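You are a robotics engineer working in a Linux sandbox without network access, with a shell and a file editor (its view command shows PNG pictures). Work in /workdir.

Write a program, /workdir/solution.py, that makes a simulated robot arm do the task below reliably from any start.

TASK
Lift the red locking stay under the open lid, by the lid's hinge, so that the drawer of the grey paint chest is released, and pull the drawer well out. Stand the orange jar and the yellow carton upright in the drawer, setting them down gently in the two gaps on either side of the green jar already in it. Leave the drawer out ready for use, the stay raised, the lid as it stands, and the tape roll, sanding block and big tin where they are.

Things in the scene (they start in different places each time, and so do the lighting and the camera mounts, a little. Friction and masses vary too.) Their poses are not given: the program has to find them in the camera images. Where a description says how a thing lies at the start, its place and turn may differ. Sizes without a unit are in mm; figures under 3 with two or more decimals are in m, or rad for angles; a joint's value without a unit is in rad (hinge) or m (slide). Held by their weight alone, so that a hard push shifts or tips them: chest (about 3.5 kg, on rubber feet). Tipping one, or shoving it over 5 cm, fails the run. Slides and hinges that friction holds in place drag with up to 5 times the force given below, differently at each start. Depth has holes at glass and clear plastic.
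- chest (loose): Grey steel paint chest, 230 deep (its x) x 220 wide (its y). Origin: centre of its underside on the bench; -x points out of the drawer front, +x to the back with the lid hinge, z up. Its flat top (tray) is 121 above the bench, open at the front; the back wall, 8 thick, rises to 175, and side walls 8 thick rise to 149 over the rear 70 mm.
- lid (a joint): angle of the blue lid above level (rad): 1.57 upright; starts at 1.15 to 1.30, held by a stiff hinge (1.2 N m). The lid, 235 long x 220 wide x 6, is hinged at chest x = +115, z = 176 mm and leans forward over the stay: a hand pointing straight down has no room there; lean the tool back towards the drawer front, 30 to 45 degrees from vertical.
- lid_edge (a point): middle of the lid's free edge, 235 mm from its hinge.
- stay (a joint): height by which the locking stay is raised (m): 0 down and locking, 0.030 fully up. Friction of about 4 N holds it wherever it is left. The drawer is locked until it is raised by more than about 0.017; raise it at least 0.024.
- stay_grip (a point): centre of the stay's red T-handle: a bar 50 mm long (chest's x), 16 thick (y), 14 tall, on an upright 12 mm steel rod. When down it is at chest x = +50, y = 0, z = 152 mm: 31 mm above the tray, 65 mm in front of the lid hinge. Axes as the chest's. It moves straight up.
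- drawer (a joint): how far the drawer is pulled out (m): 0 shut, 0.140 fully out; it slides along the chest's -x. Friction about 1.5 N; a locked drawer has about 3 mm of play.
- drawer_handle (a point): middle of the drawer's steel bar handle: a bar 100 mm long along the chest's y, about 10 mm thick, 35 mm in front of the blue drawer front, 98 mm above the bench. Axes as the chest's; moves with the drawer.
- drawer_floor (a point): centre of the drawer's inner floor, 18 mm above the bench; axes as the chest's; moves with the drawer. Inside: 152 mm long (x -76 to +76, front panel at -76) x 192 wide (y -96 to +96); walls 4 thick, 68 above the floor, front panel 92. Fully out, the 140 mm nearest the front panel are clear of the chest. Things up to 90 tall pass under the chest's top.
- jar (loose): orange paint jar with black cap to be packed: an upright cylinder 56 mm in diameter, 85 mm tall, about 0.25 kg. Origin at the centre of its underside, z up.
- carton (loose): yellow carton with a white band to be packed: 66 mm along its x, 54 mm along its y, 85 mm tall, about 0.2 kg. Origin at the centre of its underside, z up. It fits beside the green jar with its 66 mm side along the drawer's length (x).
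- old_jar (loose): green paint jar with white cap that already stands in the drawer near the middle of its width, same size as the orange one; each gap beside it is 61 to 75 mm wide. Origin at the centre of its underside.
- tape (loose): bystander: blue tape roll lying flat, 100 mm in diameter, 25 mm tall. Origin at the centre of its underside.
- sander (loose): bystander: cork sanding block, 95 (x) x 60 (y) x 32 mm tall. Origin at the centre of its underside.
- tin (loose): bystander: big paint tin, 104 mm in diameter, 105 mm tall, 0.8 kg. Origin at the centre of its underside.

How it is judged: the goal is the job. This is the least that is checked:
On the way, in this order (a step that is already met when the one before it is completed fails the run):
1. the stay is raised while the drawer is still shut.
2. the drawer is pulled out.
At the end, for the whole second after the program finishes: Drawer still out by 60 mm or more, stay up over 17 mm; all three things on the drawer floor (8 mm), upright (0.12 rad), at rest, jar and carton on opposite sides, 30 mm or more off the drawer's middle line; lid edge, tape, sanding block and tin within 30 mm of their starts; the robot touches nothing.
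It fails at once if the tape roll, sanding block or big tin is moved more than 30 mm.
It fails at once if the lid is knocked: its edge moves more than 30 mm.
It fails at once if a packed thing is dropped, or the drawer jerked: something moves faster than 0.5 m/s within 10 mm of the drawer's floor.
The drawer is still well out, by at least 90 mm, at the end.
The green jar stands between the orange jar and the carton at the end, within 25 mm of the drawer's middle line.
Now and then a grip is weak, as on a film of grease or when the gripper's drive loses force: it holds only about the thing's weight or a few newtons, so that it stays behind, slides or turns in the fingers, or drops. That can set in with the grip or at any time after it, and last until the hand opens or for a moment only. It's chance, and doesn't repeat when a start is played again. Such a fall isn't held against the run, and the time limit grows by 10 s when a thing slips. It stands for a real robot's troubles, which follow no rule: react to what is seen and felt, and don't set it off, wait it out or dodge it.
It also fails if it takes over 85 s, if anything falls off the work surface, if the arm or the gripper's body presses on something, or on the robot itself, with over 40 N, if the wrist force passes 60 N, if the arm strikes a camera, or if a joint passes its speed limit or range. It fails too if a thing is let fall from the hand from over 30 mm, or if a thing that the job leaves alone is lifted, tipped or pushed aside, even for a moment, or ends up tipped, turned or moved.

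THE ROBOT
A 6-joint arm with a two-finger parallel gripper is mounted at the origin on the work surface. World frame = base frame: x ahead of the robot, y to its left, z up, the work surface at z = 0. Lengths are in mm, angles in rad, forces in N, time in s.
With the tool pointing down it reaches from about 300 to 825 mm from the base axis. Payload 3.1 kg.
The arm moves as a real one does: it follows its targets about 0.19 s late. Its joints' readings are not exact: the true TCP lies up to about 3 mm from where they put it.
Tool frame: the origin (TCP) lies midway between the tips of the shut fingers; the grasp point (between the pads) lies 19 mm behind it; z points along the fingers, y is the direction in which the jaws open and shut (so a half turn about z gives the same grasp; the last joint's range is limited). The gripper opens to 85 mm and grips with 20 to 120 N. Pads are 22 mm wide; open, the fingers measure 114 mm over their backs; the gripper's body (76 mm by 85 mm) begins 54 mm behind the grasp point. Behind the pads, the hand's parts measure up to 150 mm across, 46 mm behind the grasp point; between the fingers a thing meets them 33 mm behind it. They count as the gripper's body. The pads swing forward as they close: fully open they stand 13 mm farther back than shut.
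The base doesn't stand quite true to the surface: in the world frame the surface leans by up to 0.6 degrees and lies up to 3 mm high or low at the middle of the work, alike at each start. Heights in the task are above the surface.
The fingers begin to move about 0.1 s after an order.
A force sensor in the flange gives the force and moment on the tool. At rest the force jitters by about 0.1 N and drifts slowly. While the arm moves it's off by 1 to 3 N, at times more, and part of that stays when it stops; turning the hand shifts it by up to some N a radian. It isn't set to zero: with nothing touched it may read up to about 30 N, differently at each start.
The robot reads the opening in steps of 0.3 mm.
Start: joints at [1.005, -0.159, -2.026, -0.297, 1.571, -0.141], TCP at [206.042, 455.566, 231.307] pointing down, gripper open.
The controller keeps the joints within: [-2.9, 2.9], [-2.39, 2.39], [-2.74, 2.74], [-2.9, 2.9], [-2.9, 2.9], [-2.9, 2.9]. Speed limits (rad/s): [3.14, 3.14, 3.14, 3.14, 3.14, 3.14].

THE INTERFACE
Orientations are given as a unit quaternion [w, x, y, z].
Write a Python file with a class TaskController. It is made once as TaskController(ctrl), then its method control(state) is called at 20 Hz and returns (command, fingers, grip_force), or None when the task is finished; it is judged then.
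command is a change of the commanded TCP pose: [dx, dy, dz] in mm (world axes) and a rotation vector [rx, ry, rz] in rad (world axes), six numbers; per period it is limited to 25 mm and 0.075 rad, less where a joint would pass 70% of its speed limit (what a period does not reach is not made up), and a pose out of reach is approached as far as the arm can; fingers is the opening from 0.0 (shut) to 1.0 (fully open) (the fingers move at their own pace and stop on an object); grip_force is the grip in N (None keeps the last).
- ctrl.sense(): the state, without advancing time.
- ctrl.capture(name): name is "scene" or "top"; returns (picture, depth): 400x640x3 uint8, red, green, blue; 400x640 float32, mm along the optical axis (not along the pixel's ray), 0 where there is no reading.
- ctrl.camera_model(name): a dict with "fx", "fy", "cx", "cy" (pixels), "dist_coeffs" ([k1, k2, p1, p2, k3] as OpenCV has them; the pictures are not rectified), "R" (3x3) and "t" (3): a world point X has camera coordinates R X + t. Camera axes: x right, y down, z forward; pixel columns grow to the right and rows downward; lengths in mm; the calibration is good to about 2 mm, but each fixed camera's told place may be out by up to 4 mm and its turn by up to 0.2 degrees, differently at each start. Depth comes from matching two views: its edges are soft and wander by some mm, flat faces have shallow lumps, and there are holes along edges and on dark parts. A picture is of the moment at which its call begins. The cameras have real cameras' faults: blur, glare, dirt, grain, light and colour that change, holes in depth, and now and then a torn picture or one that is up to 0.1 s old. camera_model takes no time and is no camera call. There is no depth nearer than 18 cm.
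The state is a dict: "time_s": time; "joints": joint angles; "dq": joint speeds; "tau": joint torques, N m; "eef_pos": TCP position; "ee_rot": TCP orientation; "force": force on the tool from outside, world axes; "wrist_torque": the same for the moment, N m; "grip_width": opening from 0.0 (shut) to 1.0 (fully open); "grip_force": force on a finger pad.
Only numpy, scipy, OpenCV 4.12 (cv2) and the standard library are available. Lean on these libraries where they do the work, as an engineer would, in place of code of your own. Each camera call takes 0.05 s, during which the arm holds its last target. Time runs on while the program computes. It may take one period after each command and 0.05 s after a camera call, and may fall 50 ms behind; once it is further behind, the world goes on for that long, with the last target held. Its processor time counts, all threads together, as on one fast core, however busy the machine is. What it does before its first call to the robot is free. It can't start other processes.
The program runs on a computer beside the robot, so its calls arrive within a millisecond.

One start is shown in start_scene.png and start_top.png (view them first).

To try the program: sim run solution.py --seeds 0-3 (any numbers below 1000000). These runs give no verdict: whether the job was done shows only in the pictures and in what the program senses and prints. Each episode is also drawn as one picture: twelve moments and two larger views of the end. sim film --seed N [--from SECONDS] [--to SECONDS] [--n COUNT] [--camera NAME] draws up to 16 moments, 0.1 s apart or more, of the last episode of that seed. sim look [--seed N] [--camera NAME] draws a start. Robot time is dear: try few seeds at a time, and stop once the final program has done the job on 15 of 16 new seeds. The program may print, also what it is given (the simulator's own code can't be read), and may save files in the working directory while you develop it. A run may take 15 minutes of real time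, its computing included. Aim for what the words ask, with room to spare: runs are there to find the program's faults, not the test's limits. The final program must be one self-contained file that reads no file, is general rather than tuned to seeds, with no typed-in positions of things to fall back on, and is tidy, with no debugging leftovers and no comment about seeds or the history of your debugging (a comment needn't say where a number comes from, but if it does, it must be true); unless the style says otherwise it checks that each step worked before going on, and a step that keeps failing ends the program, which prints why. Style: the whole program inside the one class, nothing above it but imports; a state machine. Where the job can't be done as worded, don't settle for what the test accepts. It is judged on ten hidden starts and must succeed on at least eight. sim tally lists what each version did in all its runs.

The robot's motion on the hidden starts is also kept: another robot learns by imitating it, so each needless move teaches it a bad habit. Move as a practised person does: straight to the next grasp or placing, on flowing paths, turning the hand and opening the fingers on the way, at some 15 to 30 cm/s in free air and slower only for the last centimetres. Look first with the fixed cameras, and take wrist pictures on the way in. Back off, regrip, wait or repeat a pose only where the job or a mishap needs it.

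View /workdir/start_scene.png

View /workdir/start_top.png

```bash
cd /workdir; ls -la; sim --help; sim run --help; sim look --help; sim film --help; nproc; python3 -c "import sys;print(sys.version)"; pip list 2>/dev/null
```

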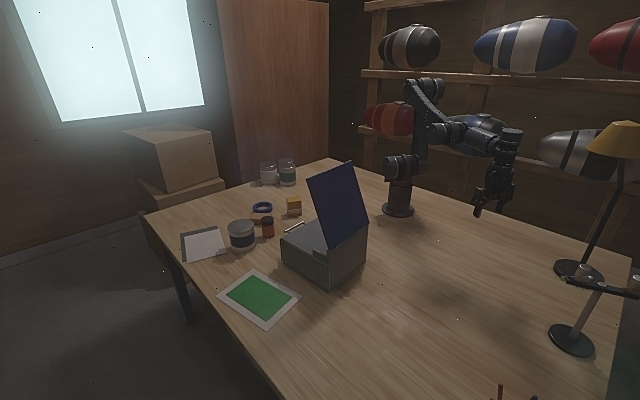

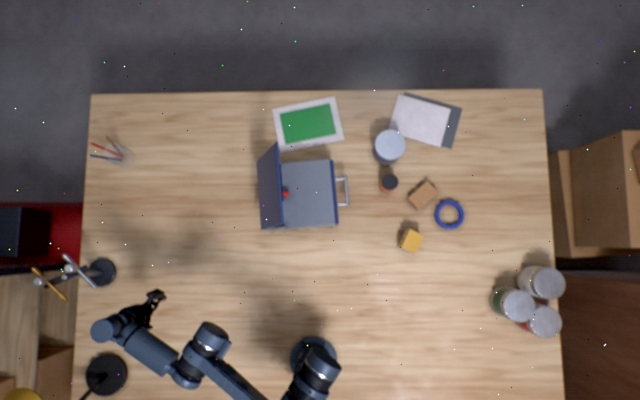

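```text
total 580
drwxr-xr-x  3 agent agent   4096 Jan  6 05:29 .
drwxr-xr-x 23 root  root    4096 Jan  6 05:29 ..
drwxr-xr-x  2 agent agent   4096 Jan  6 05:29 pics
-rw-r--r--  1 agent agent 290165 Jan  1  1970 start_scene.png
-rw-r--r--  1 agent agent 290702 Jan  1  1970 start_top.png
usage: sim [-h] {run,look,film,tally} ...

positional arguments:
  {run,look,film,tally}

options:
  -h, --help            show this help message and exit
usage: sim run [-h] [--seeds SEEDS] [--film] program

positional arguments:
  program

options:
  -h, --help     show this help message and exit
  --seeds SEEDS
  --film
usage: sim look [-h] [--seed SEED] [--camera CAMERA]

options:
  -h, --help       show this help message and exit
  --seed SEED
  --camera CAMERA
usage: sim film [-h] [--seed SEED] [--from START] [--to STOP] [--n N]
                [--camera CAMERA]

options:
  -h, --help       show this help message and exit
  --seed SEED
  --from START
  --to STOP
  --n N
  --camera CAMERA
4
3.13.15 (main, Aug  5 2026, 12:25:43) [GCC 15.3.0]
```

```bash
cd /workdir; mkdir -p data; cat > cap.py <<'E'
import numpy as np, pickle, time, os
class TaskController:
    def __init__(s, ctrl):
        s.c=ctrl
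    def control(s, st):
        d={'st':st}
        for n in ('top','scene'):
            d[n+'_m']=s.c.camera_model(n)
            d[n]=[s.c.capture(n) for _ in range(4)]
        k=len(os.listdir('/workdir/data'))
        pickle.dump(d,open('/workdir/data/c%d_%d.pkl'%(k,os.getpid()),'wb'))
        print(k,os.getpid(),st); print(d['top_m'],d['scene_m'])
        return None
E
time sim run cap.py --seeds 0-7; ls data pics; python3 -c "import numpy,scipy,cv2;print(numpy.__version__,scipy.__version__,cv2.__version__)"; python3 -c "import matplotlib"
```

```text
seed 0: ran (1.7 s)
  peaks (forces smoothed over 0.04 s; joint_speed as a share of its limit): {'wrist_N': 0.07, 'joint_speed': 0.0}
  printed:
    1 867 {'time_s': 0.0, 'joints': array([ 1.00503714, -0.15849431, -2.03289834, -0.28943465,  1.57297648,
           -0.14100549]), 'dq': array([ 0.00098021, -0.00120464, -0.00091316, -0.00028558, -0.00115732,
            0.00019331]), 'tau': array([ 1.02883056e-02, -2.35309938e+01,  1.82122953e+01, -4.42617421e+00,
            2.28060427e-03,  2.54324810e-03]), 'eef_pos': array([203.45504282, 452.47059104, 226.07774272]), 'ee_rot': array([ 0.00197722,  0.84024933,  0.5421528 , -0.00689179]), 'force': array([  3.84604116,   7.10266287, -11.87849706]), 'wrist_torque': array([ 0.17426185, -0.22366609, -0.0768058 ]), 'grip_force': 0.0, 'grip_width': 1.0014754098360654}
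    {'fx': 391.81, 'fy': 391.29, 'cx': 319.48, 'cy': 198.18, 'dist_coeffs': array([-0.05131,  0.06301, -0.00028,  0.00131, -0.0217 ]), 'R': array([[ 0.0124507 , -0.99991405,  0.00410879],
           [-0.9918507 , -0.01287115, -0.12675377],
           [ 0.12679576, -0.00249713, -0.9919257 ]]), 't': array([ -46.68398526,  560.75969969, 1328.21904477])} {'fx': 290.55555555555554, 'fy': 290.55555555555554, 'cx': 319.77777777777777, 'cy': 199.77777777777777, 'dist_coeffs': array([0., 0., 0., 0., 0.]), 'R': array([[-0.74952603,  0.66196111,  0.00426786],
           [ 0.30635953,  0.35258585, -0.88420985],
           [-0.58681732, -0.6614308 , -0.46707037]]), 't': array([ 424.53441723,   52.51813467, 1489.43423253])}
seed 1: ran (1.7 s)
  peaks (forces smoothed over 0.04 s; joint_speed as a share of its limit): {'wrist_N': 0.07, 'joint_speed': 0.0}
  printed:
    3 866 {'time_s': 0.0, 'joints': array([ 1.00503967, -0.15849199, -2.03290187, -0.28943717,  1.5729772 ,
           -0.1409988 ]), 'dq': array([ 4.95080094e-05, -5.48566376e-04, -7.14658224e-04,  2.18540778e-04,
            1.43252773e-03,  1.36763737e-03]), 'tau': array([ 1.16287183e-02, -2.35390993e+01,  1.82153546e+01, -4.42525626e+00,
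            9.11104902e-03,  5.82689259e-03]), 'eef_pos': array([203.45341839, 452.47066086, 226.07519792]), 'ee_rot': array([ 0.00197762,  0.84025045,  0.54215104, -0.00689344]), 'force': array([ 0.97774233, -6.97753416, -3.06859886]), 'wrist_torque': array([-0.07142661,  0.03147367, -0.08672113]), 'grip_force': 0.0, 'grip_width': 1.0014754098360654}
    {'fx': 391.81, 'fy': 391.29, 'cx': 319.48, 'cy': 198.18, 'dist_coeffs': array([-0.05131,  0.06301, -0.00028,  0.00131, -0.0217 ]), 'R': array([[ 0.01417292, -0.99941569,  0.03110318],
           [-0.99131204, -0.01811243, -0.13027809],
           [ 0.13076532, -0.02898654, -0.99098951]]), 't': array([ -64.49026855,  565.25641897, 1308.30112687])} {'fx': 290.55555555555554, 'fy': 290.55555555555554, 'cx': 319.77777777777777, 'cy': 199.77777777777777, 'dist_coeffs': array([0., 0., 0., 0., 0.]), 'R': array([[-0.7698185 ,  0.63789291, -0.02172806],
           [ 0.31934087,  0.3554634 , -0.87844589],
           [-0.55263087, -0.68318256, -0.47734758]]), 't': array([ 458.46293138,   31.18383959, 1477.38466005])}
seed 2: ran (1.7 s)
  peaks (forces smoothed over 0.04 s; joint_speed as a share of its limit): {'wrist_N': 0.07, 'joint_speed': 0.0}
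  printed:
    2 865 {'time_s': 0.0, 'joints': array([ 1.00504307, -0.15849191, -2.03290024, -0.28943488,  1.57297444,
           -0.14099677]), 'dq': array([-0.00011833, -0.00138886,  0.00129049,  0.00076015,  0.00078039,
           -0.00079632]), 'tau': array([ 1.03105110e-02, -2.35445479e+01,  1.82120537e+01, -4.42629744e+00,
            2.84147541e-03, -4.38174931e-03]), 'eef_pos': array([203.4524275 , 452.4710262 , 226.07557352]), 'ee_rot': array([ 0.00197905,  0.84025007,  0.54215163, -0.0068932 ]), 'force': array([ -0.29014615,  -2.48921152, -10.24872263]), 'wrist_torque': array([ 0.09802116,  0.13483821, -0.03482695]), 'grip_force': 0.0, 'grip_width': 1.0014754098360654}
    {'fx': 391.81, 'fy': 391.29, 'cx': 319.48, 'cy': 198.18, 'dist_coeffs': array([-0.05131,  0.06301, -0.00028,  0.00131, -0.0217 ]), 'R': array([[ 2.63414098e-03, -9.99658990e-01, -2.59800734e-02],
           [-9.92330264e-01,  5.97752930e-04, -1.23613466e-01],
           [ 1.23586842e-01,  2.61064284e-02, -9.91990296e-01]]), 't': array([  -9.37358204,  552.81726043, 1313.71556954])} {'fx': 290.55555555555554, 'fy': 290.55555555555554, 'cx': 319.77777777777777, 'cy': 199.77777777777777, 'dist_coeffs': array([0., 0., 0., 0., 0.]), 'R': array([[-0.77606711,  0.6304864 ,  0.01437813],
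           [ 0.2774685 ,  0.36183274, -0.88999343],
           [-0.56633124, -0.68670515, -0.4557466 ]]), 't': array([ 433.54865765,   79.80454772, 1474.35918268])}
seed 3: ran (1.7 s)
  peaks (forces smoothed over 0.04 s; joint_speed as a share of its limit): {'wrist_N': 0.07, 'joint_speed': 0.0}
  printed:
    0 869 {'time_s': 0.0, 'joints': array([ 1.00504062, -0.15849236, -2.03290277, -0.28943517,  1.5729806 ,
           -0.14100013]), 'dq': array([-0.00033997, -0.00011337,  0.00058192,  0.00102806, -0.00030099,
           -0.00048026]), 'tau': array([ 5.13706343e-03, -2.35537020e+01,  1.82106612e+01, -4.41936275e+00,
            5.75831117e-03, -8.15648623e-04]), 'eef_pos': array([203.45190412, 452.4706252 , 226.07448309]), 'ee_rot': array([ 0.0019766 ,  0.84024983,  0.54215199, -0.0068953 ]), 'force': array([3.4152353, 0.1294378, 0.5985828]), 'wrist_torque': array([ 0.001708  , -0.04648631, -0.01836356]), 'grip_force': 0.0, 'grip_width': 1.0014754098360654}
    {'fx': 391.81, 'fy': 391.29, 'cx': 319.48, 'cy': 198.18, 'dist_coeffs': array([-0.05131,  0.06301, -0.00028,  0.00131, -0.0217 ]), 'R': array([[ 0.01481889, -0.99988842, -0.00188406],
           [-0.99614689, -0.0146005 , -0.08647653],
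           [ 0.08643937,  0.00315829, -0.99625211]]), 't': array([ -51.00696786,  534.57887876, 1363.58741392])} {'fx': 290.55555555555554, 'fy': 290.55555555555554, 'cx': 319.77777777777777, 'cy': 199.77777777777777, 'dist_coeffs': array([0., 0., 0., 0., 0.]), 'R': array([[-0.77344705,  0.6338375 , -0.00544933],
           [ 0.28288923,  0.33747975, -0.8978202 ],
           [-0.56723307, -0.69595793, -0.44032851]]), 't': array([ 455.83694848,   92.70517995, 1479.65931648])}
seed 4: ran (1.7 s)
  peaks (forces smoothed over 0.04 s; joint_speed as a share of its limit): {'wrist_N': 0.07, 'joint_speed': 0.0}
  printed:
    6 2666 {'time_s': 0.0, 'joints': array([ 1.00504026, -0.15849189, -2.03290096, -0.28943314,  1.57297772,
           -0.14100031]), 'dq': array([ 1.60101178e-04, -4.67115349e-04,  5.18131651e-05, -3.26198326e-04,
           -6.56294839e-04,  5.13453164e-04]), 'tau': array([ 9.23253451e-03, -2.35493438e+01,  1.82106335e+01, -4.42384621e+00,
           -2.68643743e-03, -3.31171532e-03]), 'eef_pos': array([203.45270397, 452.47031099, 226.07482057]), 'ee_rot': array([ 0.00197805,  0.84024987,  0.54215192, -0.00689502]), 'force': array([-8.66211725, -0.85472149, -2.54529785]), 'wrist_torque': array([ 0.00489915,  0.26559452, -0.09808363]), 'grip_force': 0.0, 'grip_width': 1.0014754098360654}
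    {'fx': 391.81, 'fy': 391.29, 'cx': 319.48, 'cy': 198.18, 'dist_coeffs': array([-0.05131,  0.06301, -0.00028,  0.00131, -0.0217 ]), 'R': array([[-2.58604119e-02, -9.99665335e-01,  6.76307216e-04],
           [-9.91687470e-01,  2.55687184e-02, -1.26103937e-01],
           [ 1.26044442e-01, -3.93178513e-03, -9.92016804e-01]]), 't': array([ -35.49491453,  580.40846664, 1334.35869979])} {'fx': 290.55555555555554, 'fy': 290.55555555555554, 'cx': 319.77777777777777, 'cy': 199.77777777777777, 'dist_coeffs': array([0., 0., 0., 0., 0.]), 'R': array([[-0.74772064,  0.66377757,  0.01769677],
           [ 0.27031435,  0.32862563, -0.90495046],
           [-0.60650143, -0.67186645, -0.42514878]]), 't': array([ 411.22182646,  108.67425145, 1502.48124581])}
seed 5: ran (1.7 s)
  peaks (forces smoothed over 0.04 s; joint_speed as a share of its limit): {'wrist_N': 0.07, 'joint_speed': 0.0}
  printed:
    5 2669 {'time_s': 0.0, 'joints': array([ 1.00504081, -0.15849457, -2.03290162, -0.28943903,  1.57297821,
           -0.14100349]), 'dq': array([ 0.00067291,  0.00063458, -0.00022152, -0.00092668,  0.00037969,
            0.00017215]), 'tau': array([ 9.84394295e-03, -2.35606726e+01,  1.82044423e+01, -4.42099725e+00,
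           -4.34543623e-03,  2.94849679e-03]), 'eef_pos': array([203.45299674, 452.47148073, 226.07698324]), 'ee_rot': array([ 0.00197617,  0.84024888,  0.5421535 , -0.00689153]), 'force': array([ 1.50492165, -8.31034427, -1.6684609 ]), 'wrist_torque': array([-0.4969788 , -0.16147059,  0.35067994]), 'grip_force': 0.0, 'grip_width': 1.0014754098360654}
    {'fx': 391.81, 'fy': 391.29, 'cx': 319.48, 'cy': 198.18, 'dist_coeffs': array([-0.05131,  0.06301, -0.00028,  0.00131, -0.0217 ]), 'R': array([[-0.00554489, -0.99993686,  0.00977395],
           [-0.99313339,  0.00436445, -0.11690604],
           [ 0.116856  , -0.01035507, -0.99309488]]), 't': array([ -47.99900077,  554.600212  , 1347.99736606])} {'fx': 290.55555555555554, 'fy': 290.55555555555554, 'cx': 319.77777777777777, 'cy': 199.77777777777777, 'dist_coeffs': array([0., 0., 0., 0., 0.]), 'R': array([[-0.76552022,  0.64340853, -0.00206264],
           [ 0.28423519,  0.33530033, -0.89821158],
           [-0.57722539, -0.6881854 , -0.43955853]]), 't': array([ 456.52105619,   88.4851722 , 1495.13057127])}
seed 6: ran (1.7 s)
  peaks (forces smoothed over 0.04 s; joint_speed as a share of its limit): {'wrist_N': 0.07, 'joint_speed': 0.0}
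  printed:
    4 2672 {'time_s': 0.0, 'joints': array([ 1.00503691, -0.15849498, -2.03290171, -0.28943626,  1.5729736 ,
           -0.14099721]), 'dq': array([-0.00042038,  0.00037455,  0.00053378, -0.00043247, -0.00046628,
            0.00061386]), 'tau': array([ 7.31045425e-03, -2.35499962e+01,  1.82116448e+01, -4.41805366e+00,
            8.75709908e-03,  2.83474863e-03]), 'eef_pos': array([203.45529989, 452.46953882, 226.07656855]), 'ee_rot': array([ 0.00197878,  0.84025163,  0.54214923, -0.00689167]), 'force': array([-3.58807374,  9.54372819,  1.0384619 ]), 'wrist_torque': array([0.24560055, 0.08433069, 0.03881847]), 'grip_force': 0.0, 'grip_width': 1.0014754098360654}
    {'fx': 391.81, 'fy': 391.29, 'cx': 319.48, 'cy': 198.18, 'dist_coeffs': array([-0.05131,  0.06301, -0.00028,  0.00131, -0.0217 ]), 'R': array([[ 0.01760129, -0.99970988,  0.01644242],
           [-0.98936976, -0.01978877, -0.144069  ],
           [ 0.14435258, -0.01373184, -0.98943103]]), 't': array([ -61.4905611 ,  578.20503624, 1298.68384314])} {'fx': 290.55555555555554, 'fy': 290.55555555555554, 'cx': 319.77777777777777, 'cy': 199.77777777777777, 'dist_coeffs': array([0., 0., 0., 0., 0.]), 'R': array([[-0.75836709,  0.65173321,  0.01109899],
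           [ 0.29352625,  0.35665612, -0.88692658],
           [-0.58199802, -0.66935808, -0.46177707]]), 't': array([ 420.8973026 ,   61.54499144, 1506.18222317])}
seed 7: ran (1.7 s)
  peaks (forces smoothed over 0.04 s; joint_speed as a share of its limit): {'wrist_N': 0.07, 'joint_speed': 0.0}
  printed:
    7 2675 {'time_s': 0.0, 'joints': array([ 1.00503784, -0.1584918 , -2.03290225, -0.28944   ,  1.57297774,
           -0.14100267]), 'dq': array([-0.00022949, -0.00073498,  0.00050574,  0.00039576,  0.00108087,
           -0.00058466]), 'tau': array([ 9.07203321e-03, -2.35430271e+01,  1.82066347e+01, -4.41215881e+00,
           -1.89479614e-03, -8.52533749e-03]), 'eef_pos': array([203.45442719, 452.47081054, 226.0754784 ]), 'ee_rot': array([ 0.00197688,  0.8402499 ,  0.5421519 , -0.00689253]), 'force': array([ 2.02386659, -6.68548049,  0.70586612]), 'wrist_torque': array([-0.14129449, -0.04556423, -0.00292644]), 'grip_force': 0.0, 'grip_width': 1.0014754098360654}
    {'fx': 391.81, 'fy': 391.29, 'cx': 319.48, 'cy': 198.18, 'dist_coeffs': array([-0.05131,  0.06301, -0.00028,  0.00131, -0.0217 ]), 'R': array([[ 0.0287325 , -0.9995497 , -0.008651  ],
           [-0.98951614, -0.02721652, -0.14183465],
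           [ 0.14153533,  0.01263557, -0.98985256]]), 't': array([ -34.83209836,  566.39452545, 1313.50176236])} {'fx': 290.55555555555554, 'fy': 290.55555555555554, 'cx': 319.77777777777777, 'cy': 199.77777777777777, 'dist_coeffs': array([0., 0., 0., 0., 0.]), 'R': array([[-0.76109694,  0.64815373, -0.02506358],
           [ 0.31263641,  0.33271059, -0.88969778],
           [-0.56832202, -0.68498205, -0.45586147]]), 't': array([ 447.17339808,   47.91624282, 1454.19757689])}
8 run
data:
c0_869.pkl
c1_867.pkl
c2_865.pkl
c3_866.pkl
c4_2672.pkl
c5_2669.pkl
c6_2666.pkl
c7_2675.pkl

pics:
2.3.5 1.16.1 4.12.0

real	0m15.632s
user	0m0.019s
sys	0m0.011s
Traceback (most recent call last):
  File "<string>", line 1, in <module>
    import matplotlib
ModuleNotFoundError: No module named 'matplotlib'
```

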